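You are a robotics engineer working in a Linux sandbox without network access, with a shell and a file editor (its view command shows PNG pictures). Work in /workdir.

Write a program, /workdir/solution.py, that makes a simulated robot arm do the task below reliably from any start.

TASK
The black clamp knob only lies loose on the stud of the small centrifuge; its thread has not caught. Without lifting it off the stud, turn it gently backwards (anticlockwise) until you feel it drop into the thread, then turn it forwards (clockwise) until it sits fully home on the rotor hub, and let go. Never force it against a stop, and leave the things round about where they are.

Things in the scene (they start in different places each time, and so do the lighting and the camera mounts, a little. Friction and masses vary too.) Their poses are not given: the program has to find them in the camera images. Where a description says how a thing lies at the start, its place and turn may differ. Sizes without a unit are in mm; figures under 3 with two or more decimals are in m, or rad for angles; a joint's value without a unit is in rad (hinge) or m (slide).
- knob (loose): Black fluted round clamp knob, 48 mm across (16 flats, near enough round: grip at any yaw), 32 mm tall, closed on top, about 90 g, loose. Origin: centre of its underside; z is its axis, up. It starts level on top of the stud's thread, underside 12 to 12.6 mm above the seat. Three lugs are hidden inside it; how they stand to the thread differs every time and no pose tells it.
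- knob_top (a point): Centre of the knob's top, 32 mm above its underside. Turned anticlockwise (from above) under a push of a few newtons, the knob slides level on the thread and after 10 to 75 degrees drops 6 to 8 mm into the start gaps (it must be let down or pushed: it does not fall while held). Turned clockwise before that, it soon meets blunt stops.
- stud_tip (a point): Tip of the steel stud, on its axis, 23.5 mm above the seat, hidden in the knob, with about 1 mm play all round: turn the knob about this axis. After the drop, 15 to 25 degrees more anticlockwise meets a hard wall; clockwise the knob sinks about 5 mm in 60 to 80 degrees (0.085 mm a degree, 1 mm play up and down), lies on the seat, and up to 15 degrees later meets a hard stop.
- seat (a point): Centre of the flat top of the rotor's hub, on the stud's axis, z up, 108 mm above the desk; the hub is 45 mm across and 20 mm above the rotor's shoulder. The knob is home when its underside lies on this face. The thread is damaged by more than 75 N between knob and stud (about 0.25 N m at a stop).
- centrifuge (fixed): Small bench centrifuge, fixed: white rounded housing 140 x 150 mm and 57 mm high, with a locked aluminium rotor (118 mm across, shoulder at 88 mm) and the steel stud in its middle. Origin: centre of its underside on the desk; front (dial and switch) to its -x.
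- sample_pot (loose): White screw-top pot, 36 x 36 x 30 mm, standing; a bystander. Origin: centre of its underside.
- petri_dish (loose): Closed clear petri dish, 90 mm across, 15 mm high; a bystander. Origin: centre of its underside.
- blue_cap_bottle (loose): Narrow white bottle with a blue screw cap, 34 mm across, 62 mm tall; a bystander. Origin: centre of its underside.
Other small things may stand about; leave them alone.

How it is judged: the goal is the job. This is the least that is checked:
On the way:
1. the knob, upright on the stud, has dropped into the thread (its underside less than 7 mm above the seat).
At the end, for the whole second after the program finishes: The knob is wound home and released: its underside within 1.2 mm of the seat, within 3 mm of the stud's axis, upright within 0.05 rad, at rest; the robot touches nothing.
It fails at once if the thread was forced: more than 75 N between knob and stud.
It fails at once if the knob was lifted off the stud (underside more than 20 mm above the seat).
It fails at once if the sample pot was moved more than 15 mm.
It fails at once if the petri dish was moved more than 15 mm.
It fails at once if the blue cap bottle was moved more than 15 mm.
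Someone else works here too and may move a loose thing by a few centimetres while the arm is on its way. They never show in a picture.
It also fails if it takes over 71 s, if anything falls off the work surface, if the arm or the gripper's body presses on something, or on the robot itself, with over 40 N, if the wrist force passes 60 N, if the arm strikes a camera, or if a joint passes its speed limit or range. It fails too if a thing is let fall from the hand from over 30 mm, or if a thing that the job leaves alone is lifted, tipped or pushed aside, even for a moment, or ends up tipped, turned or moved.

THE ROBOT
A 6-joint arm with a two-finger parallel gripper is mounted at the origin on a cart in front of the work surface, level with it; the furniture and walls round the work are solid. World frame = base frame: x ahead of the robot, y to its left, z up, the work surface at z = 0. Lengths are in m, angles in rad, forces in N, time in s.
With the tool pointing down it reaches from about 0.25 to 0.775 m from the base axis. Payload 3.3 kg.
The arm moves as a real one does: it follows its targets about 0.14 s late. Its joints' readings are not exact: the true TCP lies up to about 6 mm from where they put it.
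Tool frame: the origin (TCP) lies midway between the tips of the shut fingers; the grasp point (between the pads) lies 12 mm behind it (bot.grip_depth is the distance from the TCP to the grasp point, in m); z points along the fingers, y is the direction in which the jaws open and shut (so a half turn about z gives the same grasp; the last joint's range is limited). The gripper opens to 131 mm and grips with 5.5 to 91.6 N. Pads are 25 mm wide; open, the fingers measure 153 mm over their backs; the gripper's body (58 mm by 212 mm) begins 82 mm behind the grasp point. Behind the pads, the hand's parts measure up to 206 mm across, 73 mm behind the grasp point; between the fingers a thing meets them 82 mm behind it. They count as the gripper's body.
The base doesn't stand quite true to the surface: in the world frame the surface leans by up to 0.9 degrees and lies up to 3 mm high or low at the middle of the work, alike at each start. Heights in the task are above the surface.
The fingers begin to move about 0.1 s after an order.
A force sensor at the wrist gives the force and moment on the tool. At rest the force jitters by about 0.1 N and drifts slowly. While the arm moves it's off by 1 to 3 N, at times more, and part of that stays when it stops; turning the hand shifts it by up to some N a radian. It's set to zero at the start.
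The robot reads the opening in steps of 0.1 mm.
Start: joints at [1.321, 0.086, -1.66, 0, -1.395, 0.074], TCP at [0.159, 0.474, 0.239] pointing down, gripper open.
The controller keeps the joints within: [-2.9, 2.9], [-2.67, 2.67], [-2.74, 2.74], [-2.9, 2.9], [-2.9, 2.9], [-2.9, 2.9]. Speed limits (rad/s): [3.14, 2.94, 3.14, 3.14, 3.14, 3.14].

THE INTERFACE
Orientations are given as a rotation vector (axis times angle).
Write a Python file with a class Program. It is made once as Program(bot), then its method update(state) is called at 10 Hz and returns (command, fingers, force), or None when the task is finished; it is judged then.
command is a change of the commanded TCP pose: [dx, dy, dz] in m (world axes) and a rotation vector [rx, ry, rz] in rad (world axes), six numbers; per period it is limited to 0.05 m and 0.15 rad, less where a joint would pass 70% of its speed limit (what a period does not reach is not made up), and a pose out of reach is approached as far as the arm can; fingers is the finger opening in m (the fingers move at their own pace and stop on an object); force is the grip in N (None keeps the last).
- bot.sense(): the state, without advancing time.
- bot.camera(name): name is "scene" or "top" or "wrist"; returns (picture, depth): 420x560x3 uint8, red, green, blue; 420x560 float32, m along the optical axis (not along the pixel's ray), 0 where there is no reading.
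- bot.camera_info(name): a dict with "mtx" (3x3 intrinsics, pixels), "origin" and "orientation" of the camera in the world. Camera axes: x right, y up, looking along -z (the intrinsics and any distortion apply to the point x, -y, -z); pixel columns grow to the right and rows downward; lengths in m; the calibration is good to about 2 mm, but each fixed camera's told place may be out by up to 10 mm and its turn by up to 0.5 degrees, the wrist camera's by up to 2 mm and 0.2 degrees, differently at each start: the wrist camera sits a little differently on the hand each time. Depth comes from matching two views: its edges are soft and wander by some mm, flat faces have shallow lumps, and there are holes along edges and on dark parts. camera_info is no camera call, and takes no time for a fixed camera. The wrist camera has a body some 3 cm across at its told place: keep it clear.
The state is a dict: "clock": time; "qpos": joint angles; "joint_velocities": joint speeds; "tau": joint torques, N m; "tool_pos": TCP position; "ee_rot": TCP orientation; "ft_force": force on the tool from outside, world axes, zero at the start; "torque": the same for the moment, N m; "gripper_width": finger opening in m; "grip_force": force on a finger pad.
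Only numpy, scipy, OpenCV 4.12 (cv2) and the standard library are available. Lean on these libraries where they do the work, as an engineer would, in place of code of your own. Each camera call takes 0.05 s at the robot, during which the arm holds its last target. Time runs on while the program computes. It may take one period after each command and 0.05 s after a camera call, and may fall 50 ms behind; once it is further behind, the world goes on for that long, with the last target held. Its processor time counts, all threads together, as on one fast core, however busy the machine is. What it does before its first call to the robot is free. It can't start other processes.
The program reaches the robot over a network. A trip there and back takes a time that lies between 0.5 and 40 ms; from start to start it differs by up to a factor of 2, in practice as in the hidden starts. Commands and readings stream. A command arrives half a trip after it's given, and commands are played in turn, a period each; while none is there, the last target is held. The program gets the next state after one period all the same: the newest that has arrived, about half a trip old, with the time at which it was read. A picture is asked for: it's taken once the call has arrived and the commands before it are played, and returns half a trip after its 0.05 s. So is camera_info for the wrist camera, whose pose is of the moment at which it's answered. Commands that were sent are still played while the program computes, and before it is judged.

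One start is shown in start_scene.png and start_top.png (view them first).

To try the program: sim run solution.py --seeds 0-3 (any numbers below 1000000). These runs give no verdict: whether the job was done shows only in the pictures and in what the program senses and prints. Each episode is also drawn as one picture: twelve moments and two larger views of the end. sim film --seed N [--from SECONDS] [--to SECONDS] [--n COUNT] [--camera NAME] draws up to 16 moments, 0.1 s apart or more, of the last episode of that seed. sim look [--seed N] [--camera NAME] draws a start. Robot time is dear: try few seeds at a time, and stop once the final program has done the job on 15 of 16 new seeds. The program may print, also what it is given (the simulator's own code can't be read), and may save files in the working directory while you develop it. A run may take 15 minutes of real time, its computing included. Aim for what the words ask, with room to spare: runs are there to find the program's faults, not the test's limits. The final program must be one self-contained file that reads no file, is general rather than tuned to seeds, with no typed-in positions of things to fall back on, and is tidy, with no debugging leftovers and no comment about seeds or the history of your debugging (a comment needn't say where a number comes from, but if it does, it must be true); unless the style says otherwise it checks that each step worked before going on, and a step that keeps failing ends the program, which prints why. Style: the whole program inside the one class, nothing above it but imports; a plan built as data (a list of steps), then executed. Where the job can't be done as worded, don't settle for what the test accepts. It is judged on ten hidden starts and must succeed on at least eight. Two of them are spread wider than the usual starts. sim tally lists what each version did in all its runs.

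View /workdir/start_scene.png

View /workdir/start_top.png

```bash
cd /workdir; ls -la; sim --help; sim run --help; sim film --help; sim look --help; nproc; python3 -c "import matplotlib; print(matplotlib.__version__)"
```

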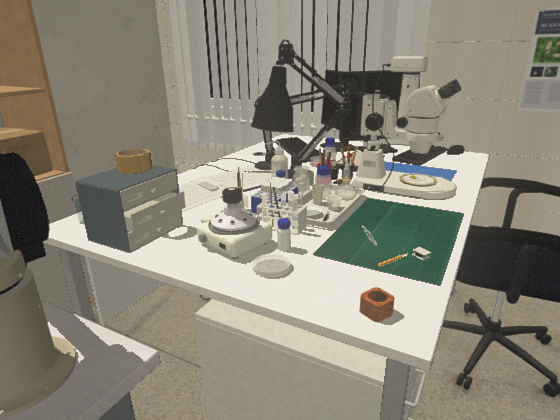

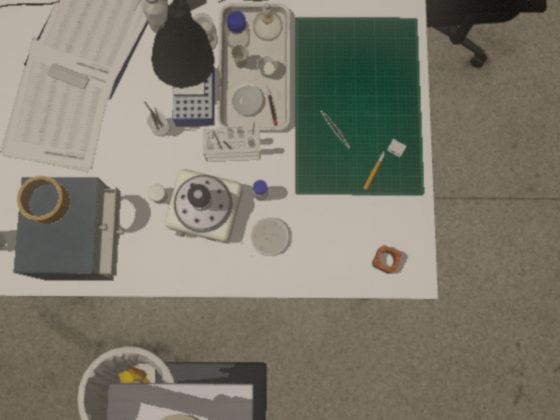

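```text
total 692
drwxr-xr-x  3 agent agent   4096 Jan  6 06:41 .
drwxr-xr-x 23 root  root    4096 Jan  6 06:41 ..
drwxr-xr-x  2 agent agent   4096 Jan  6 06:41 pics
-rw-r--r--  1 agent agent 390539 Jan  1  1970 start_scene.png
-rw-r--r--  1 agent agent 303068 Jan  1  1970 start_top.png
usage: sim [-h] {run,look,film,tally} ...

positional arguments:
  {run,look,film,tally}

options:
  -h, --help            show this help message and exit
usage: sim run [-h] [--seeds SEEDS] [--film] program

positional arguments:
  program

options:
  -h, --help     show this help message and exit
  --seeds SEEDS
  --film
usage: sim film [-h] [--seed SEED] [--from START] [--to STOP] [--n N]
                [--camera CAMERA]

options:
  -h, --help       show this help message and exit
  --seed SEED
  --from START
  --to STOP
  --n N
  --camera CAMERA
usage: sim look [-h] [--seed SEED] [--camera CAMERA]

options:
  -h, --help       show this help message and exit
  --seed SEED
  --camera CAMERA
4
Traceback (most recent call last):
  File "<string>", line 1, in <module>
    import matplotlib; print(matplotlib.__version__)
    ^^^^^^^^^^^^^^^^^
ModuleNotFoundError: No module named 'matplotlib'
```

```bash
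cd /workdir; mkdir -p data; cat > cap.py <<'E'
import numpy as np, pickle, time, glob
class Program:
    def __init__(s,bot):
        s.bot=bot
    def update(s,st):
        d={'st':st}
        for n in ('scene','top','wrist'):
            d[n]=(s.bot.camera(n),s.bot.camera_info(n))
        k=len(glob.glob('data/cap*.pkl'))
        pickle.dump(d,open(f'data/cap{k}.pkl','wb'))
        if k==0:
            print(st,[d[n][1] for n in ('scene','top','wrist')],s.bot.grip_depth,[a for a in dir(s.bot) if a[0]!='_'])
        return None
E
sim run cap.py --seeds 0-7; ls data pics
```

```text
seed 0: ran (1.51 s)
  peaks (forces smoothed over 0.04 s; joint_speed as a share of its limit): {'wrist_N': 0.04, 'joint_speed': 0.0}
seed 1: ran (1.5 s)
  peaks (forces smoothed over 0.04 s; joint_speed as a share of its limit): {'wrist_N': 0.04, 'joint_speed': 0.0}
seed 2: ran (1.49 s)
  peaks (forces smoothed over 0.04 s; joint_speed as a share of its limit): {'wrist_N': 0.04, 'joint_speed': 0.0}
  printed:
    {'clock': 0.0, 'qpos': array([ 1.32099789e+00,  8.64995546e-02, -1.66078934e+00,  1.08659184e-04,
           -1.39520234e+00,  7.40037119e-02]), 'joint_velocities': array([-0.00026957, -0.0004334 ,  0.00054146,  0.00070054,  0.00092099,
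           -0.0007738 ]), 'tau': array([ 3.07940536e-01, -2.24031418e+01,  1.91092315e+01, -9.84206567e-01,
           -2.76413585e-03, -3.59327828e-02]), 'tool_pos': array([0.15898443, 0.47379885, 0.23807226]), 'ee_rot': array([ 2.55009073e+00,  1.83399272e+00, -1.18957191e-03]), 'ft_force': array([0., 0., 0.]), 'torque': array([-0.0001371 ,  0.00129751,  0.00097844]), 'grip_force': 0.0, 'gripper_width': 0.13124} [{'mtx': array([[402.26746603,   0.        , 281.47178366],
           [  0.        , 402.26746603, 215.49479746],
           [  0.        ,   0.        ,   1.        ]]), 'origin': array([-0.23371471, -0.64358484,  0.4766626 ]), 'orientation': array([ 1.05364492, -0.60229871, -0.90985699])}, {'mtx': array([[628.14130099,   0.        , 273.42297884],
           [  0.        , 628.14130099, 212.39891516],
           [  0.        ,   0.        ,   1.        ]]), 'origin': array([ 0.22939279, -0.1984325 ,  1.42451157]), 'orientation': array([ 0.17767207, -0.16025441, -1.59498195])}, {'mtx': array([[296.02214147,   0.        , 276.81191218],
           [  0.        , 296.02214147, 208.25073195],
           [  0.        ,   0.        ,   1.        ]]), 'origin': array([0.20147846, 0.53500217, 0.42092425]), 'orientation': array([-0.23863687,  0.03939001, -0.32107635])}] 0.0115 ['PlanningError', 'camera', 'camera_info', 'grip_depth', 'sense']
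seed 3: ran (1.5 s)
  peaks (forces smoothed over 0.04 s; joint_speed as a share of its limit): {'wrist_N': 0.04, 'joint_speed': 0.0}
seed 4: ran (1.49 s)
  peaks (forces smoothed over 0.04 s; joint_speed as a share of its limit): {'wrist_N': 0.04, 'joint_speed': 0.0}
seed 5: ran (1.51 s)
  peaks (forces smoothed over 0.04 s; joint_speed as a share of its limit): {'wrist_N': 0.04, 'joint_speed': 0.0}
seed 6: ran (1.49 s)
  peaks (forces smoothed over 0.04 s; joint_speed as a share of its limit): {'wrist_N': 0.04, 'joint_speed': 0.0}
seed 7: ran (1.5 s)
  peaks (forces smoothed over 0.04 s; joint_speed as a share of its limit): {'wrist_N': 0.04, 'joint_speed': 0.0}
8 run
data:
cap0.pkl
cap1.pkl
cap2.pkl
cap3.pkl
cap4.pkl
cap5.pkl
cap6.pkl
cap7.pkl

pics:
```

```bash
cd /workdir; cat > v.py <<'E'
import pickle,numpy as np,cv2
from scipy.spatial.transform import Rotation as R
def cloud(dep,info):
    K=info['mtx'];v,u=np.indices(dep.shape)
    p=np.stack([(u-K[0,2])/K[0,0]*dep,-(v-K[1,2])/K[1,1]*dep,-dep],-1)
    return p@R.from_rotvec(info['orientation']).as_matrix().T+info['origin']
if __name__=='__main__':
  T=[];H=[]
  for k in range(8):
    d=pickle.load(open(f'data/cap{k}.pkl','rb'))
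    (im,dep),info=d['top'];P=cloud(dep,info)
    h=cv2.applyColorMap(np.clip(P[...,2]/0.25*255,0,255).astype('u1'),cv2.COLORMAP_TURBO);h[dep==0]=0
    T.append(im[50:330,60:380,::-1]);H.append(h[50:330,60:380])
    print(info['origin'],d['scene'][1]['origin'])
  cv2.imwrite('a.png',np.vstack([np.hstack(T[:4]),np.hstack(H[:4]),np.hstack(T[4:]),np.hstack(H[4:])]))
  cv2.imwrite('b.png',np.hstack([d['wrist'][0][0],d['scene'][0][0]])[...,::-1])
E
python3 v.py
```

View /workdir/a.png

View /workdir/b.png

```text
[ 0.22939279 -0.1984325   1.42451157] [-0.23371471 -0.64358484  0.4766626 ]
[ 0.24424795 -0.19858528  1.41876239] [-0.22291612 -0.63102469  0.48139889]
[ 0.24509274 -0.17970792  1.39909831] [-0.22771263 -0.64648864  0.4720961 ]
[ 0.24001469 -0.18885645  1.39133869] [-0.20979887 -0.62693119  0.47123148]
[ 0.21838902 -0.19187859  1.41710077] [-0.2188977  -0.61629917  0.47193081]
[ 0.2430869  -0.19120907  1.38621494] [-0.21703536 -0.62148974  0.49640296]
[ 0.22435508 -0.2096194   1.42085839] [-0.20934535 -0.61535124  0.49722979]
[ 0.24035585 -0.18203554  1.38912787] [-0.24264562 -0.63649422  0.466395  ]
```

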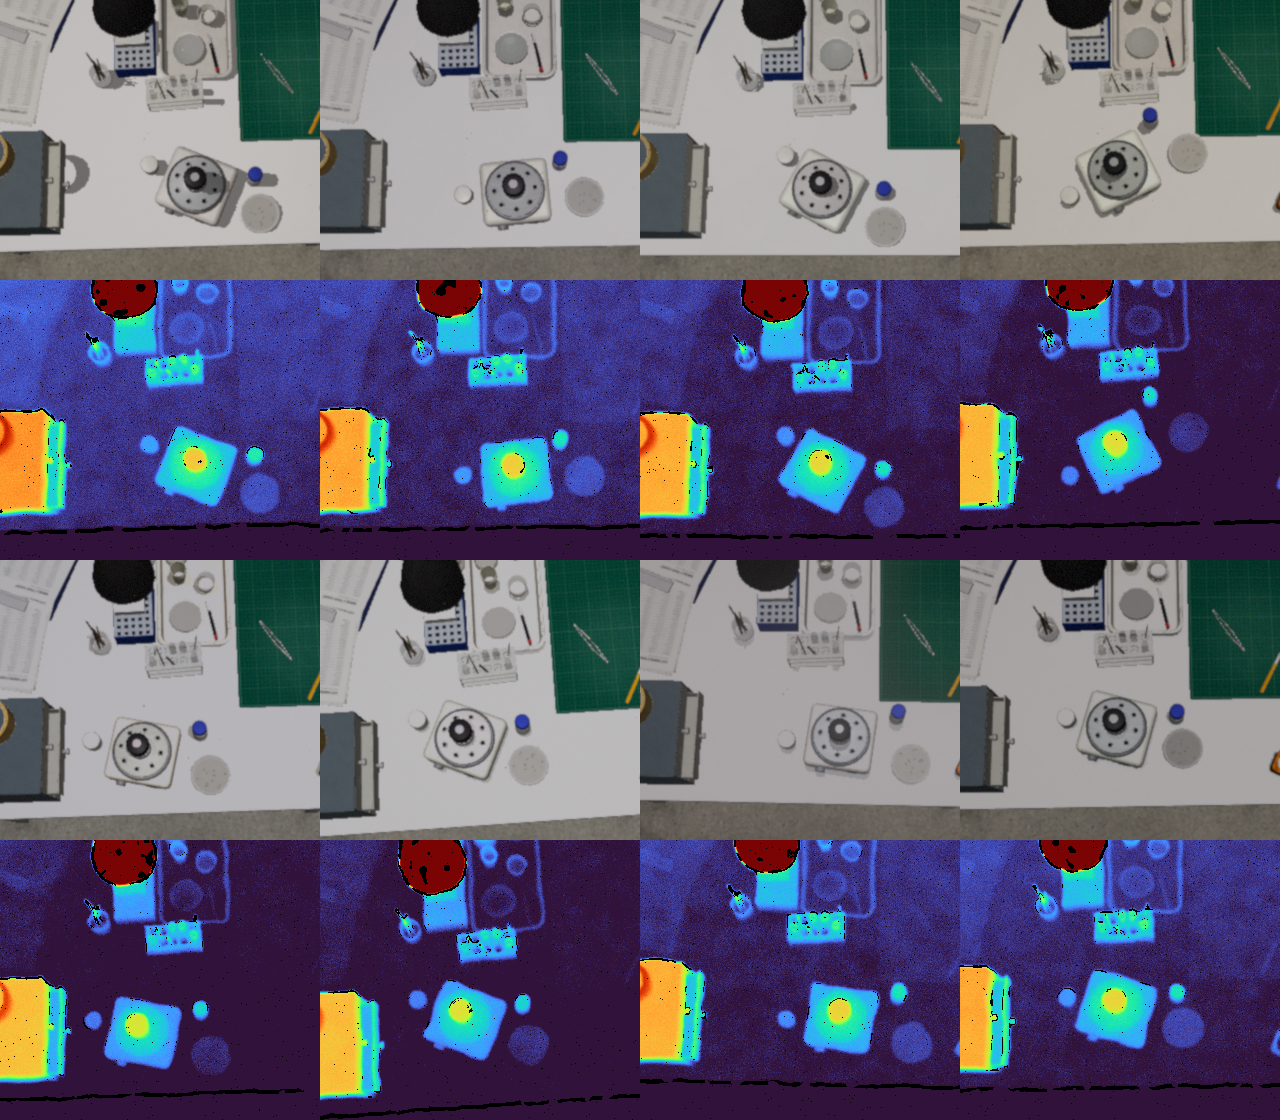

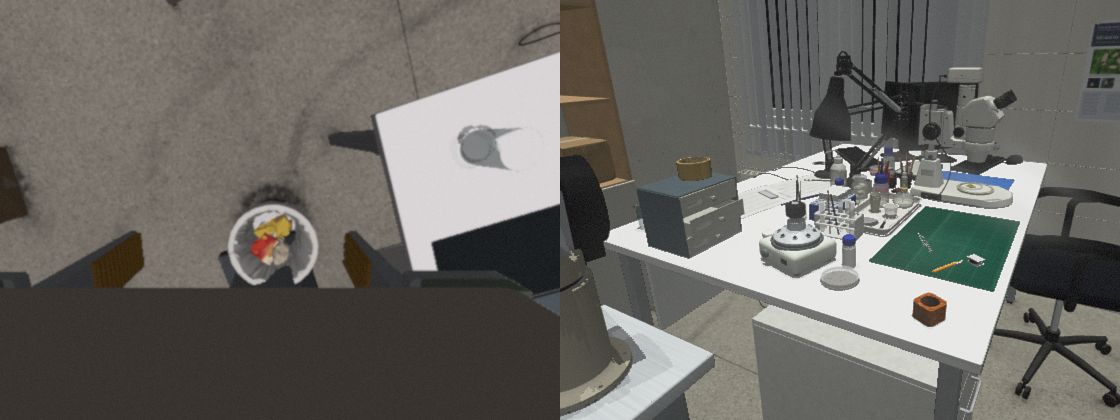

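```bash
cd /workdir; cat > v2.py <<'E'
from v import *
d=pickle.load(open('data/cap0.pkl','rb'))
H=np.full((700,700),-1.0)
for n in ('top','scene','wrist'):
    (im,dep),info=d[n];P=cloud(dep,info)[dep>0]
    i=((1.1-P[:,0])/.002).astype(int);j=((0.8-P[:,1])/.002).astype(int)
    ok=(i>=0)&(i<700)&(j>=0)&(j<700)
    np.maximum.at(H,(i[ok],j[ok]),P[ok,2])
h=cv2.applyColorMap(np.clip(H/0.5*255,0,255).astype('u1'),cv2.COLORMAP_TURBO);h[H<-.1]=0
for x in np.arange(-.2,1.1,.1):
    i=int((1.1-x)/.002);h[i,::4]=255;cv2.putText(h,f'{x:.1f}',(0,i),0,.4,(255,255,255))
for y in np.arange(-.5,.8,.1):
    j=int((.8-y)/.002);h[::4,j]=255;cv2.putText(h,f'{y:.1f}',(j,10),0,.4,(255,255,255))
cv2.imwrite('a.png',cv2.resize(h,None,fx=1.5,fy=1.5))
st=d['st'];Rt=R.from_rotvec(st['ee_rot']);info=d['wrist'][1]
print(Rt.as_matrix());print(Rt.inv().apply(info['origin']-st['tool_pos']),(Rt.inv()*R.from_rotvec(info['orientation'])).as_matrix())
E
python3 v2.py
```

View /workdir/a.png

```text
[[ 3.18191307e-01  9.48026469e-01 -3.25802296e-04]
 [ 9.48026094e-01 -3.18191471e-01 -8.44233401e-04]
 [-9.04023122e-04 -4.02413486e-05 -9.99999591e-01]]
[ 0.07137828  0.02080374 -0.18291744] [[ 1.11366590e-03  9.71356798e-01  2.37623084e-01]
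 [ 9.99999255e-01 -1.20040111e-03  2.20318238e-04]
 [ 4.99250631e-04  2.37622661e-01 -9.71357412e-01]]
```

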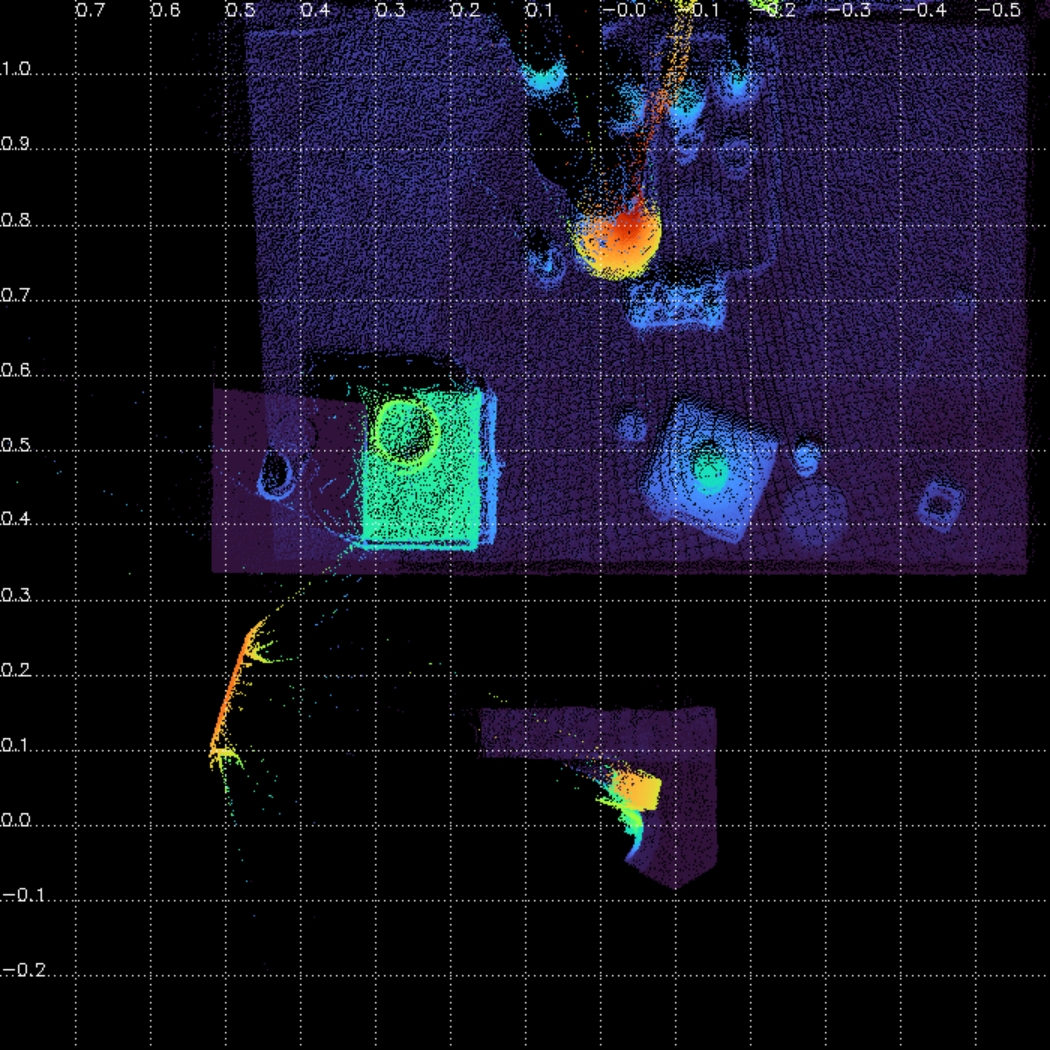

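```bash
cd /workdir; cat > cap2.py <<'E'
import numpy as np, pickle, cv2
from scipy.spatial.transform import Rotation as R
def cloud(dep,info):
    K=info['mtx'];v,u=np.indices(dep.shape)
    p=np.stack([(u-K[0,2])/K[0,0]*dep,-(v-K[1,2])/K[1,1]*dep,-dep],-1)
    return p@R.from_rotvec(info['orientation']).as_matrix().T+info['origin']
class Program:
    def __init__(s,bot):
        s.bot=bot;s.g=s.run();s.log=[];s.views=[];s.w=0.131
    def update(s,st):
        s.st=st
        c=next(s.g,None)
        if c is None:
            pickle.dump((s.log,s.views),open('data/w%d.pkl'%round(s.id*1e4),'wb'));return None
        s.log.append((st,s.p.copy(),s.yaw))
        return c,s.w,10
    def step(s,p,yaw):
        c=np.r_[p-s.p,0,0,yaw-s.yaw];s.p=np.array(p);s.yaw=yaw;return c
    def move(s,p,yaw,T):
        a=np.array([np.hypot(*s.p[:2]),np.arctan2(s.p[1],s.p[0]),s.p[2],s.yaw]);b=np.array([np.hypot(*p[:2]),np.arctan2(p[1],p[0]),p[2],yaw])
        n=int(T*10)
        for i in range(1,n+1):
            f=.5-.5*np.cos(np.pi*i/n);r,t,z,y=a+f*(b-a)
            yield s.step(np.array([r*np.cos(t),r*np.sin(t),z]),y)
    def wait(s,n):
        for i in range(n): yield np.zeros(6)
    def view(s):
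        yield from s.wait(7)
        s.views.append((s.st,s.bot.camera('wrist'),s.bot.camera_info('wrist')))
    def run(s):
        s.p=s.st['tool_pos'].copy();x=R.from_rotvec(s.st['ee_rot']).apply([1,0,0]);s.yaw=np.arctan2(x[1],x[0])
        im,dep=s.bot.camera('top');info=s.bot.camera_info('top');s.id=info['origin'][0]
        P=cloud(dep,info)[dep>0];P=P[(P[:,0]>.36)&(P[:,0]<.62)&(P[:,1]<.07)&(P[:,1]>-.4)&(P[:,2]>.135)&(P[:,2]<.18)]
        k=np.median(P,0);print(k)
        az=np.arctan2(k[1],k[0])
        yield from s.move(np.r_[s.p[:2],.33],s.yaw,1)
        yield from s.move(np.r_[k[:2],.33],az,3)
        yield from s.view()
        for y in (0,-np.pi/2,np.pi/2):
            yield from s.move(np.r_[k[:2],.215],az+y,3)
            yield from s.view()
        s.w=.08
        yield from s.move(np.r_[k[:2],.185],az,2)
        yield from s.view()
        for y in (1.2,-.3):
            for y in np.linspace(s.yaw,az+y,50): yield s.step(s.p,y)
            yield from s.wait(8)
        s.w=.048
        yield from s.view()
E
sim run cap2.py --seeds 0-1,6; ls data pics
```

```text
seed 0: ran (32.75 s, 0.1 s of it while the program computed)
  peaks (forces smoothed over 0.04 s; joint_speed as a share of its limit): {'wrist_N': 0.87, 'joint_speed': 0.48}
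  printed:
    [ 0.48336857 -0.10764283  0.1516068 ]
seed 1: ran (32.61 s)
  peaks (forces smoothed over 0.04 s; joint_speed as a share of its limit): {'wrist_N': 0.87, 'joint_speed': 0.48}
  printed:
    [ 0.48721612 -0.0652488   0.14806743]
seed 6: ran (32.61 s)
  peaks (forces smoothed over 0.04 s; joint_speed as a share of its limit): {'wrist_N': 0.87, 'joint_speed': 0.48}
  printed:
    [ 0.47724365 -0.17078022  0.15292497]
seed 0 drawn, picture: /workdir/pics/film_11_0.png
seed 1 drawn, picture: /workdir/pics/film_11_1.png
seed 6 drawn, picture: /workdir/pics/film_11_6.png
3 run
data:
cap0.pkl
cap1.pkl
cap2.pkl
cap3.pkl
cap4.pkl
cap5.pkl
cap6.pkl
cap7.pkl
w2244.pkl
w2400.pkl
w2451.pkl

pics:
film_11_0.png
film_11_1.png
film_11_6.png
```

```bash
cd /workdir; cat > v3.py <<'E'
from v import *
import glob
np.set_printoptions(precision=4,suppress=True,linewidth=170)
rows=[]
for f in sorted(glob.glob('data/w*.pkl')):
    log,views=pickle.load(open(f,'rb'))
    A=[];B=[]
    for st,(im,dep),info in views:
        P=cloud(dep,info)
        h=cv2.applyColorMap(np.clip((P[...,2]-.1)/0.07*255,0,255).astype('u1'),cv2.COLORMAP_TURBO);h[dep==0]=0
        A.append(im[100:320,130:370,::-1]);B.append(h[100:320,130:370])
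        Rt=R.from_rotvec(st['ee_rot']);print(Rt.inv().apply(info['origin']-st['tool_pos']))
    rows+=[np.hstack(A),np.hstack(B)]
cv2.imwrite('a.png',np.vstack(rows))
for st,p,y in log[::4]:
    x=R.from_rotvec(st['ee_rot']).as_matrix()
    print(f"{st['clock']:.2f}",(st['tool_pos']-p)*1e3,f"{y:.3f} {np.arctan2(x[1,0],x[0,0])-y:.4f}",st['ft_force'].round(2),st['torque'],st['gripper_width'])
E
python3 v3.py
```

View /workdir/a.png

View /workdir/pics/film_11_0.png

```text
[ 0.0714  0.021  -0.1829]
[ 0.0714  0.0208 -0.1829]
[ 0.0714  0.0208 -0.1829]
[ 0.0714  0.0208 -0.1829]
[ 0.0714  0.0208 -0.1829]
[ 0.0714  0.0208 -0.1829]
[ 0.0714  0.0209 -0.1829]
[ 0.0714  0.0208 -0.1829]
[ 0.0714  0.0208 -0.1829]
[ 0.0714  0.0208 -0.1829]
[ 0.0714  0.0208 -0.1829]
[ 0.0714  0.0208 -0.1829]
[ 0.0714  0.021  -0.1829]
[ 0.0714  0.0208 -0.1829]
[ 0.0714  0.0208 -0.1829]
[ 0.0714  0.0208 -0.1829]
[ 0.0714  0.0208 -0.1829]
[ 0.0714  0.0208 -0.1829]
0.00 [ 0.      0.     -2.2496] 1.247 0.0000 [0. 0. 0.] [-0.0001 -0.0008  0.0005] 0.13124
0.56 [ -0.0902  -0.3459 -32.9373] 1.247 -0.0000 [-0.54  0.96 -1.47] [ 0.007   0.009  -0.0032] 0.130968
0.96 [  0.1605   0.6312 -21.6206] 1.247 0.0000 [-0.91 -0.73 -0.05] [-0.0001  0.0085  0.0108] 0.130968
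1.36 [-16.3986   6.2258   0.1834] 1.211 0.0350 [-0.83  0.86 -0.29] [0.0273 0.0716 0.0002] 0.130968
1.76 [-46.6915  23.7459   0.1781] 1.059 0.1049 [-0.7   1.06 -0.99] [0.0372 0.0322 0.0074] 0.130968
2.16 [-61.0158  50.8565   0.9494] 0.812 0.1593 [-0.68  0.5  -0.72] [0.0306 0.0004 0.0146] 0.130968
2.56 [-51.2218  77.3608   2.0288] 0.514 0.1863 [ 1.22 -0.19  0.91] [ 0.0133 -0.0595 -0.0136] 0.130968
2.96 [-24.5663  86.5767   3.0315] 0.216 0.1810 [ 1.78 -1.07  1.11] [-0.0365 -0.0946 -0.0245] 0.130968
3.36 [-0.5159 71.4913  2.9681] -0.031 0.1441 [ 2.74 -3.98 -0.73] [-0.0785 -0.0796 -0.0372] 0.130968
3.76 [ 7.8853 39.8717  2.9805] -0.183 0.0819 [ 3.19 -3.51  0.91] [-0.1171 -0.0723 -0.0346] 0.130968
4.16 [1.7263 4.8696 1.4068] -0.219 0.0101 [ 2.45 -4.95 -0.39] [-0.1342 -0.0543 -0.0449] 0.130968
4.56 [0.0495 0.5557 0.5529] -0.219 0.0007 [ 2.56 -2.88 -0.24] [-0.0863 -0.0669 -0.0365] 0.130968
5.03 [-0.1084  0.2607  1.6845] -0.219 0.0000 [ 2.43 -3.08 -0.24] [-0.0954 -0.0659 -0.0318] 0.130968
5.43 [-0.3663  0.2829  7.2316] -0.219 -0.0000 [ 2.34 -3.09  0.05] [-0.0988 -0.0947 -0.031 ] 0.130968
5.83 [ 0.0066  0.2252 11.9153] -0.219 -0.0000 [ 2.63 -3.47 -0.04] [-0.081  -0.0803 -0.0406] 0.130968
6.23 [ 0.0429  0.2201 15.5748] -0.219 -0.0000 [ 1.83 -3.55  0.29] [-0.0957 -0.0699 -0.045 ] 0.130968
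6.63 [ 0.0885  0.2148 15.4674] -0.219 -0.0002 [ 2.2  -3.13  0.03] [-0.1001 -0.0628 -0.0439] 0.130968
7.03 [ 0.0864  0.2147 12.5275] -0.219 -0.0002 [ 2.81 -3.77  0.23] [-0.099  -0.082  -0.0413] 0.130968
7.43 [0.0744 0.2151 8.1217] -0.219 -0.0002 [ 2.23 -2.7   0.03] [-0.0962 -0.0879 -0.0524] 0.130968
7.83 [0.0731 0.2164 2.434 ] -0.219 -0.0002 [ 2.51 -2.84  0.07] [-0.0889 -0.0668 -0.0352] 0.130968
8.23 [0.1379 0.203  0.5071] -0.219 -0.0002 [ 2.56 -3.01  0.22] [-0.0833 -0.067  -0.0415] 0.130968
8.63 [0.1323 0.0582 0.5294] -0.223 0.0042 [ 2.56 -3.04  0.04] [-0.081  -0.0781 -0.0341] 0.130968
9.12 [0.0613 0.0695 0.4568] -0.324 0.0745 [ 2.07 -3.57  0.31] [-0.0972 -0.0773 -0.0178] 0.130968
9.52 [-0.0757  0.0909  0.315 ] -0.543 0.1436 [ 1.99 -3.47 -0.25] [-0.1146 -0.0775 -0.0318] 0.130968
9.92 [-0.0773  0.0915  0.3158] -0.841 0.1883 [ 1.84 -3.85 -0.46] [-0.1249 -0.0546 -0.047 ] 0.130968
10.32 [-0.0765  0.0922  0.3152] -1.168 0.2003 [ 1.36 -5.68  0.11] [-0.1561 -0.0506 -0.0448] 0.130968
10.72 [-0.0769  0.0903  0.3167] -1.466 0.1777 [ 0.78 -6.05  1.32] [-0.1738 -0.0214 -0.0567] 0.130968
11.12 [-0.0756  0.0894  0.3191] -1.685 0.1244 [-0.68 -6.53 -0.15] [-0.1957  0.0006 -0.056 ] 0.130968
11.52 [-0.0751  0.0918  0.317 ] -1.786 0.0495 [-0.79 -6.01 -0.44] [-0.1838  0.0225 -0.0569] 0.130968
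11.92 [-0.0756  0.0898  0.3181] -1.790 0.0008 [-0.52 -5.91  0.14] [-0.1848  0.02   -0.0457] 0.130968
12.32 [-0.0781  0.0879  0.3179] -1.790 -0.0000 [-0.62 -5.84 -0.01] [-0.1868  0.028  -0.0498] 0.130968
12.80 [-0.075   0.0894  0.3171] -1.654 -0.1097 [-0.88 -5.56  0.12] [-0.1737  0.0168 -0.0506] 0.130968
13.20 [-0.0782  0.0919  0.3161] -1.270 -0.2571 [-0.26 -5.76  0.66] [-0.1796  0.0112 -0.0648] 0.130968
13.60 [-0.0758  0.0906  0.3153] -0.705 -0.3607 [ 1.09 -4.91 -0.98] [-0.1568 -0.0304 -0.0592] 0.130968
14.00 [-0.0785  0.0887  0.3141] -0.055 -0.4219 [ 1.68 -3.16  1.5 ] [-0.1065 -0.0774 -0.0394] 0.130968
14.40 [-0.075   0.0912  0.3162] 0.566 -0.4431 [ 2.81 -3.32 -0.12] [-0.0651 -0.0856 -0.0356] 0.130968
14.80 [-0.0756  0.0892  0.32  ] 1.052 -0.3588 [ 1.3  -0.66  0.89] [-0.018  -0.0431 -0.0041] 0.130968
15.20 [-0.0771  0.0921  0.3152] 1.317 -0.2176 [ 0.59 -0.29  0.03] [ 0.0098 -0.0099 -0.0097] 0.130968
15.60 [-0.0786  0.089   0.3148] 1.352 -0.0857 [ 0.17 -0.29  0.17] [ 0.0163 -0.0036  0.0005] 0.130968
16.00 [-0.0755  0.0904  0.3169] 1.352 -0.0778 [0.11 0.14 0.07] [ 0.0095 -0.0012 -0.0023] 0.130968
16.48 [-0.0821  0.0894  1.7122] 1.266 0.0008 [-0.21  0.2  -0.04] [0.0314 0.0096 0.0043] 0.119952
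16.88 [ 1.3766 -0.122   6.1139] 0.923 0.1539 [ 0.83 -0.28  0.59] [ 0.0016 -0.0074 -0.0047] 0.080104
17.27 [ 1.3358 -0.1158  7.3189] 0.443 0.2216 [ 1.87 -1.04  0.38] [-0.0114 -0.0434 -0.0064] 0.079968
17.68 [ 1.3258 -0.1147  6.3589] 0.011 0.1750 [ 1.22 -0.69 -0.06] [-0.044  -0.0586 -0.0136] 0.079968
18.07 [ 1.3075 -0.1105  3.5547] -0.209 0.0321 [ 2.39 -2.16  0.3 ] [-0.0734 -0.078  -0.0348] 0.079968
18.48 [ 0.6358 -0.0138  0.9385] -0.219 -0.0755 [ 2.48 -3.46  0.04] [-0.1021 -0.0794 -0.0387] 0.079968
18.88 [0.1297 0.0592 0.4374] -0.219 -0.0777 [ 2.37 -3.33  0.17] [-0.0942 -0.0735 -0.0256] 0.079968
19.36 [0.0657 0.0709 0.377 ] -0.146 -0.1354 [ 2.14 -3.64 -0.64] [-0.1056 -0.0628 -0.0338] 0.079968
19.76 [0.0786 0.2233 0.3515] -0.048 -0.1378 [ 2.2  -3.07  0.34] [-0.0768 -0.0811 -0.0187] 0.079968
20.16 [0.078  0.2257 0.3515] 0.050 -0.1375 [ 2.46 -3.16  0.28] [-0.0715 -0.0798 -0.0296] 0.079968
20.56 [0.0799 0.2268 0.3533] 0.148 -0.1375 [ 2.61 -2.34 -0.02] [-0.0701 -0.0769 -0.0315] 0.079968
20.96 [0.0758 0.222  0.3515] 0.246 -0.1375 [ 2.44 -2.3   0.08] [-0.0599 -0.0848 -0.0347] 0.079968
21.36 [0.0818 0.2252 0.3554] 0.344 -0.1375 [ 2.14 -1.66  0.68] [-0.0684 -0.0777 -0.024 ] 0.079968
21.76 [0.0788 0.2268 0.3528] 0.442 -0.1375 [ 2.33 -1.02  0.41] [-0.0297 -0.0743 -0.0272] 0.079968
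22.16 [0.083  0.2261 0.3555] 0.540 -0.1375 [ 1.68 -0.99 -0.3 ] [-0.034  -0.0644 -0.0157] 0.079968
22.56 [0.0772 0.2259 0.3534] 0.638 -0.1375 [ 1.82 -1.1   0.3 ] [-0.0247 -0.0537 -0.0242] 0.079968
22.96 [0.08   0.2236 0.3559] 0.736 -0.1375 [ 1.13 -0.52 -0.15] [-0.0091 -0.0568 -0.01  ] 0.079968
23.36 [0.0804 0.224  0.3524] 0.834 -0.1375 [ 1.57 -0.32  0.11] [-0.0158 -0.0504 -0.0227] 0.079968
23.76 [0.0786 0.2265 0.3518] 0.932 -0.1375 [ 1.11 -0.15  0.33] [ 0.0104 -0.0385 -0.0032] 0.079968
24.16 [0.077  0.2244 0.3508] 0.981 -0.0904 [ 1.   -0.1   0.35] [-0.005  -0.0304 -0.0008] 0.079968
24.56 [0.0792 0.2269 0.3524] 0.981 -0.0778 [ 1.08 -0.33  0.16] [ 0.0015 -0.0284 -0.01  ] 0.079968
24.96 [0.0815 0.2271 0.3554] 0.950 -0.0472 [ 0.97 -0.31  0.16] [ 0.0058 -0.0292 -0.0092] 0.079968
25.36 [0.0779 0.2241 0.3519] 0.828 -0.0029 [ 0.66 -0.37  0.41] [ 0.0104 -0.0412 -0.0131] 0.079968
25.76 [0.0789 0.2259 0.3508] 0.705 -0.0027 [ 1.31 -0.26  0.9 ] [ 0.0024 -0.0317 -0.0096] 0.079968
26.16 [0.079  0.227  0.3539] 0.583 -0.0027 [ 2.18 -1.46 -0.58] [-0.0192 -0.0607 -0.0098] 0.079968
26.56 [0.0781 0.2258 0.3517] 0.460 -0.0027 [ 2.03 -1.09  0.1 ] [-0.0255 -0.0681 -0.0184] 0.079968
26.96 [0.0793 0.2254 0.353 ] 0.338 -0.0027 [ 1.93 -1.73  0.44] [-0.0312 -0.0603 -0.0226] 0.079968
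27.36 [0.0803 0.2257 0.3531] 0.216 -0.0027 [ 2.06 -1.56 -0.23] [-0.0455 -0.0733 -0.0305] 0.079968
27.76 [0.08   0.2229 0.3553] 0.093 -0.0027 [ 2.19 -1.8   0.48] [-0.0559 -0.0821 -0.0288] 0.079968
28.16 [0.0797 0.2239 0.3543] -0.029 -0.0027 [ 2.79 -2.45 -0.12] [-0.0626 -0.0698 -0.0265] 0.079968
28.56 [0.0795 0.2258 0.3515] -0.152 -0.0027 [ 2.21 -3.32 -0.18] [-0.0789 -0.0853 -0.0348] 0.079968
28.96 [0.0768 0.2238 0.3535] -0.274 -0.0027 [ 2.51 -2.8   0.64] [-0.0985 -0.0648 -0.0225] 0.079968
29.36 [0.0782 0.226  0.3523] -0.397 -0.0027 [ 2.12 -3.9   0.46] [-0.1132 -0.0814 -0.0412] 0.079968
29.76 [0.078  0.2251 0.3544] -0.519 -0.0027 [ 2.1  -3.24  0.52] [-0.1086 -0.0713 -0.0329] 0.079968
30.16 [0.0822 0.2256 0.3552] -0.519 -0.0769 [ 2.2  -4.14  0.28] [-0.1232 -0.0752 -0.0473] 0.079968
30.56 [0.0783 0.2262 0.3533] -0.519 -0.0779 [ 2.11 -4.17  0.24] [-0.1364 -0.0702 -0.0443] 0.079968
30.96 [0.0784 0.2251 0.3513] -0.519 -0.0779 [ 2.22 -4.22  0.32] [-0.1175 -0.0681 -0.043 ] 0.05168
```

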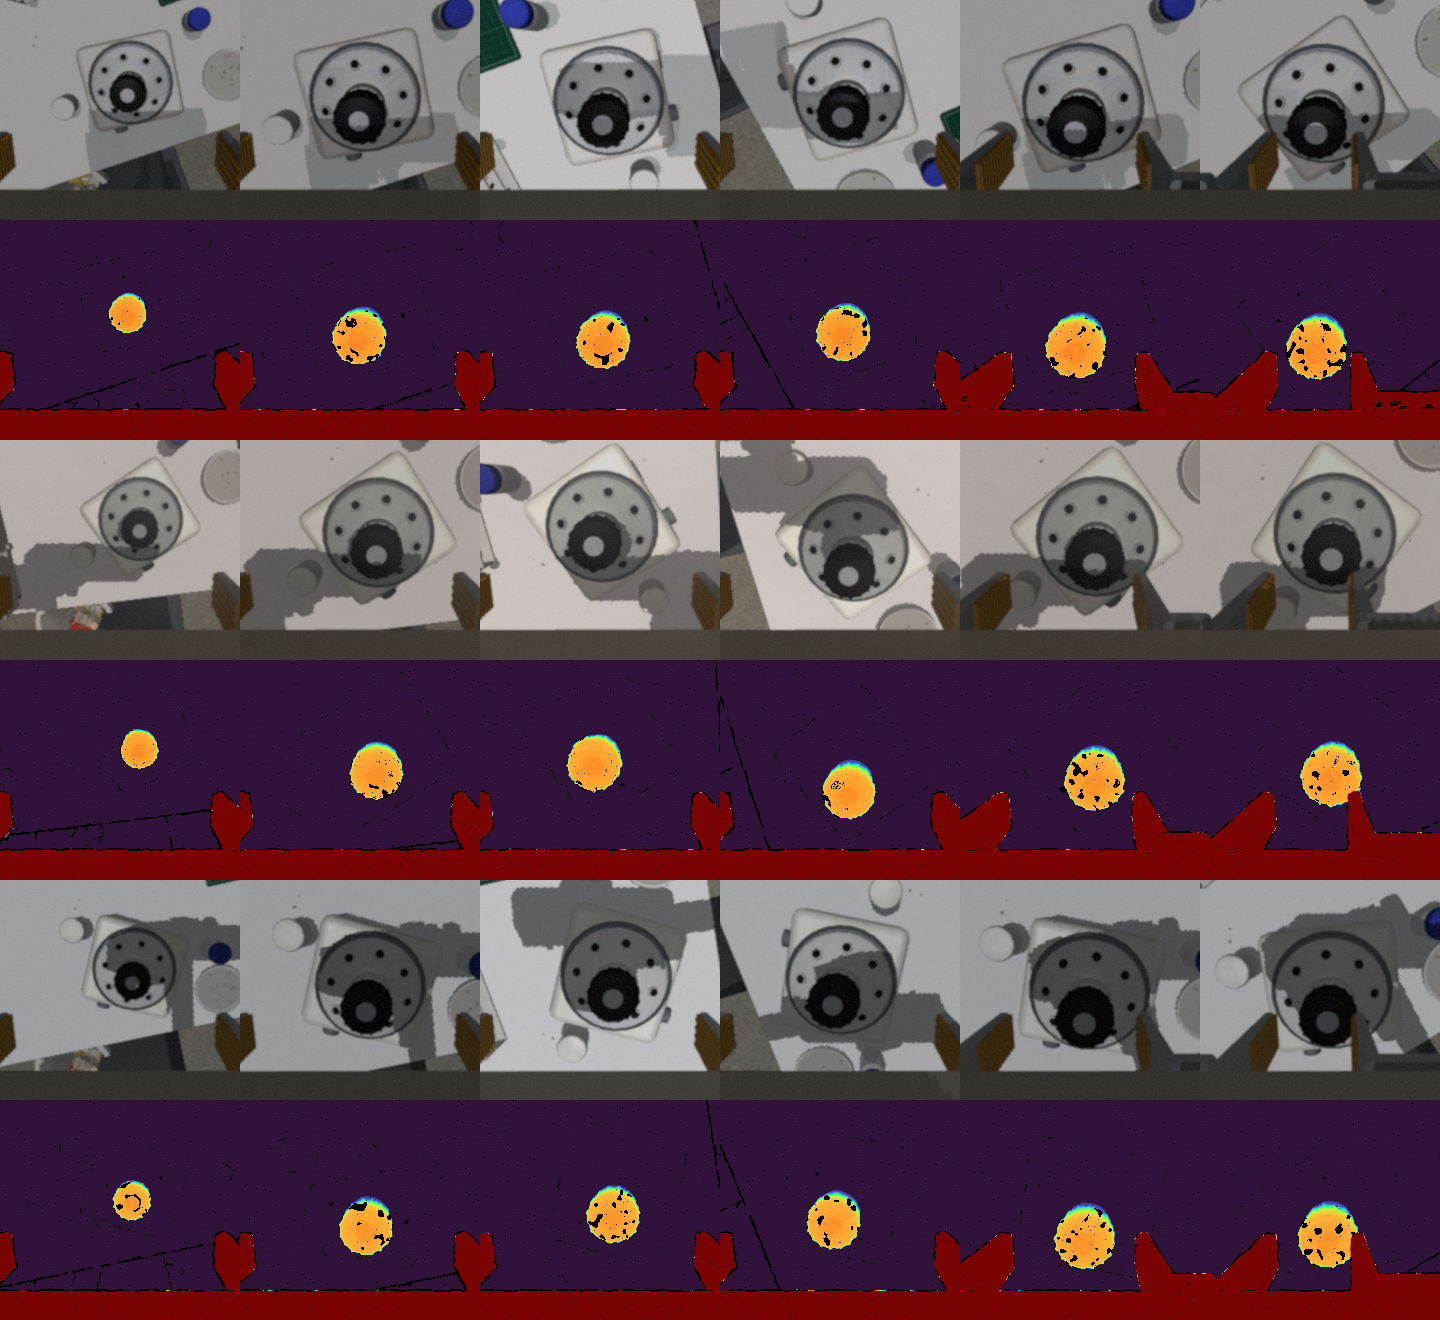

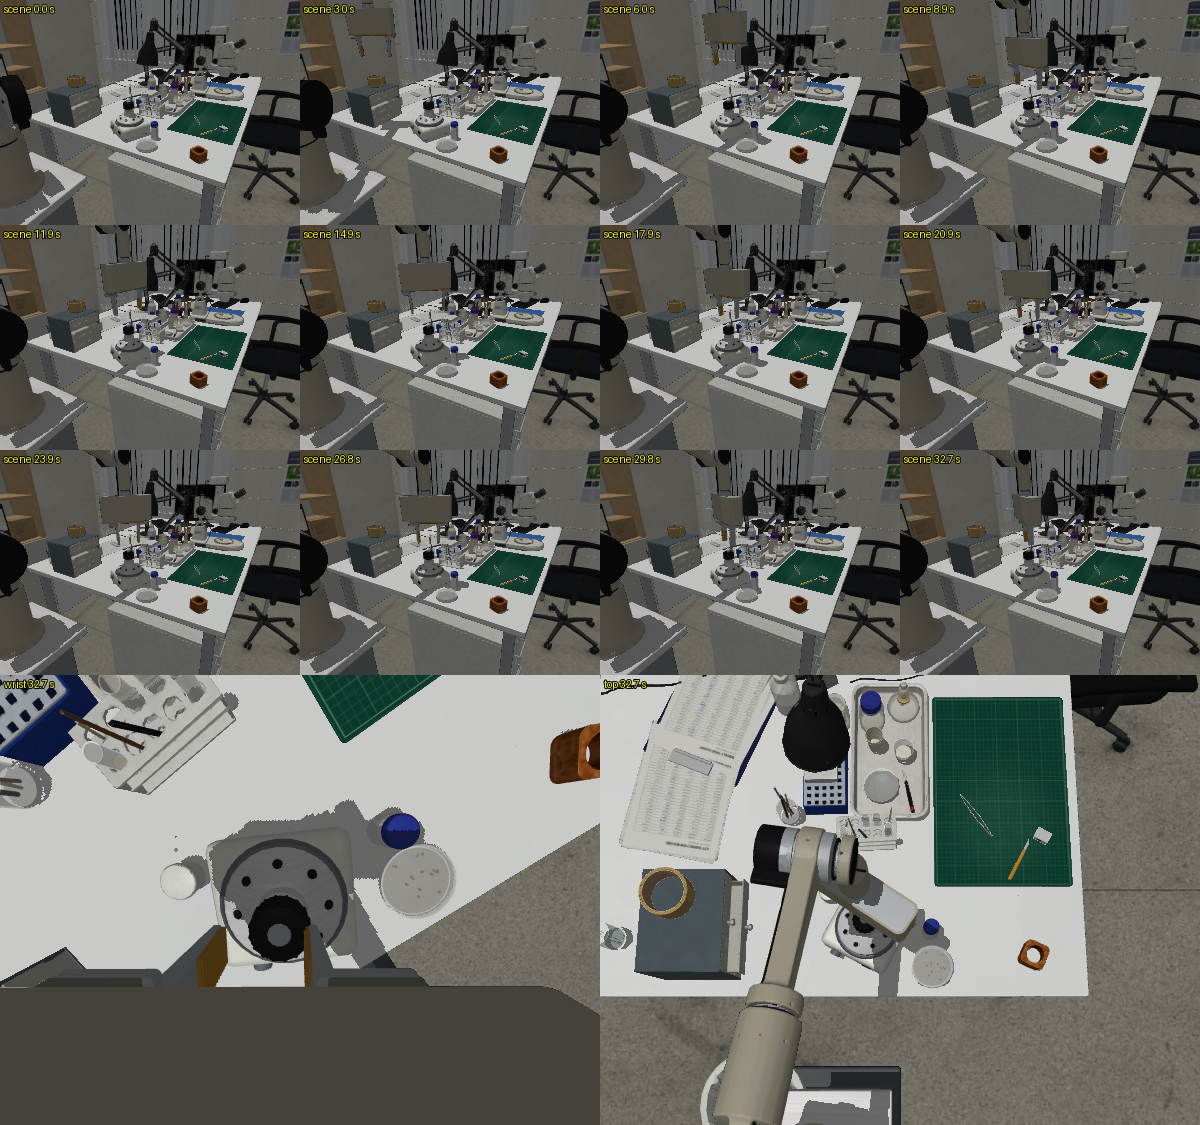

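```bash
cd /workdir; cat > v4.py <<'E'
from v import *
import glob
from scipy import ndimage as ni
np.set_printoptions(precision=2,suppress=True,linewidth=170)
rows=[]
for f in sorted(glob.glob('data/w*.pkl')):
    log,views=pickle.load(open(f,'rb'));A=[];B=[]
    for st,(im,dep),info in views:
        P=cloud(dep,info);g=st['tool_pos']
        m=(dep>0)&(np.hypot(*(P[...,:2]-g[:2]).transpose(2,0,1))<.04)&(abs(P[...,2]-.152)<.015)
        z=np.median(P[m][:,2]);m&=abs(P[...,2]-z)<.003;z=np.median(P[m][:,2])
        c=cv2.minEnclosingCircle(P[m][:,:2].astype('f4')*1000)
        c0=np.array(c[0])/1e3
        # rectify
        s=.00025;n=160;a=np.arange(-n,n+1)*s
        W=np.stack(np.broadcast_arrays(c0[0]+a[None],c0[1]+a[:,None],z),-1)
        q=(W-info['origin'])@R.from_rotvec(info['orientation']).as_matrix();K=info['mtx']
        u=K[0,2]+K[0,0]*q[...,0]/-q[...,2];v=K[1,2]+K[1,1]*q[...,1]/q[...,2]
        G=cv2.remap(cv2.cvtColor(im,cv2.COLOR_RGB2GRAY),u.astype('f4'),v.astype('f4'),cv2.INTER_LINEAR)
        Z=cv2.remap((P[...,2]*(dep>0)).astype('f4'),u.astype('f4'),v.astype('f4'),cv2.INTER_NEAREST)
        r=np.hypot(a[None],a[:,None])
        t=cv2.threshold(G[r<.016],0,255,cv2.THRESH_OTSU)[0]
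        b=(G>t)&(r<.016);cy,cx=ni.center_of_mass(b)
        cap=c0+(np.array([cx,cy])-n)*s
        D=P[(dep>0)&(abs(P[...,2])<.015)];
        for _ in range(6):
            co=np.linalg.lstsq(np.c_[D[:,:2]-c0,np.ones(len(D))],D[:,2],rcond=None)[0];e=D[:,2]-np.c_[D[:,:2]-c0,np.ones(len(D))]@co;D=D[abs(e)<2*e.std()]
        print(np.array(c[0]),round(c[1],1),round(z*1e3,2),'cap',cap*1e3,round(np.sqrt(b.sum()/np.pi)*s*1e3,2),t,round(np.median(Z[r<.007])*1e3,1),'desk',np.degrees(co[:2]),round(co[2]*1e3,1),round((z-co[2])*1e3,1))
        A.append(cv2.cvtColor(cv2.convertScaleAbs(G,alpha=2)[40:-40,40:-40],cv2.COLOR_GRAY2BGR));B.append(cv2.applyColorMap(np.clip((Z-z+.005)/.01*255,0,255).astype('u1'),cv2.COLORMAP_TURBO)[40:-40,40:-40])
    rows+=[np.hstack(A),np.hstack(B)];print()
cv2.imwrite('a.png',np.vstack(rows))
E
python3 v4.py
```

View /workdir/a.png

```text
[ 478.68 -166.56] 22.1 149.85 cap [ 478.13 -166.25] 9.24 76.0 151.7 desk [0.48 0.48] -1.0 150.9
[ 478.87 -166.86] 22.8 149.83 cap [ 478.42 -166.68] 8.89 68.0 151.6 desk [0.35 0.57] -1.2 151.0
[ 479.15 -167.64] 22.8 149.76 cap [ 479.37 -167.08] 9.16 59.0 151.6 desk [0.6 0.3] -0.6 150.4
[ 478.29 -167.02] 22.7 149.81 cap [ 477.47 -167.93] 9.11 52.0 151.6 desk [0.35 0.2 ] -0.4 150.3
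[ 479.12 -166.74] 23.2 149.73 cap [ 478.4  -166.77] 9.05 57.0 151.7 desk [0.31 0.58] -1.2 151.0
[ 480.97 -161.55] 28.4 149.74 cap [ 478.54 -166.64] 9.17 50.0 151.3 desk [0.37 0.56] -1.2 150.9

[490.88 -76.35] 22.3 149.4 cap [490.03 -76.61] 9.02 80.0 151.5 desk [0.51 0.34] -1.5 150.9
[490.96 -76.66] 22.5 149.19 cap [490.57 -77.05] 8.73 71.0 151.1 desk [0.36 0.4 ] -1.6 150.8
[493.93 -79.16] 23.0 149.17 cap [493.85 -78.72] 9.0 85.0 151.0 desk [0.41 0.32] -1.4 150.6
[488.13 -78.97] 22.8 149.14 cap [488.14 -80.63] 9.02 85.0 151.1 desk [0.25 0.26] -1.4 150.5
[491.36 -76.63] 23.1 149.16 cap [491.37 -77.29] 8.31 68.0 151.0 desk [0.27 0.45] -1.7 150.8
[491.95 -77.1 ] 22.9 149.16 cap [491.05 -76.85] 9.02 68.0 151.0 desk [0.26 0.47] -1.7 150.8

[ 473.53 -106.17] 22.3 148.56 cap [ 472.21 -106.51] 9.2 32.0 150.7 desk [0.51 0.51] -2.5 151.1
[ 473.38 -106.94] 22.7 148.81 cap [ 472.23 -106.95] 9.16 30.0 150.6 desk [0.37 0.57] -2.4 151.2
[ 474.86 -107.19] 23.1 148.74 cap [ 475.04 -106.72] 9.16 39.0 150.5 desk [0.58 0.22] -2.1 150.8
[ 473.11 -109.01] 22.8 148.76 cap [ 472.33 -109.64] 9.12 33.0 150.7 desk [0.2 0.3] -2.0 150.8
[ 473.23 -107.24] 23.1 148.77 cap [ 472.2  -106.98] 9.15 30.0 150.5 desk [0.32 0.61] -2.4 151.2
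[ 481.67 -101.72] 31.8 148.77 cap [ 477.52 -102.72] 9.33 37.0 149.5 desk [0.35 0.6 ] -2.3 151.0
```

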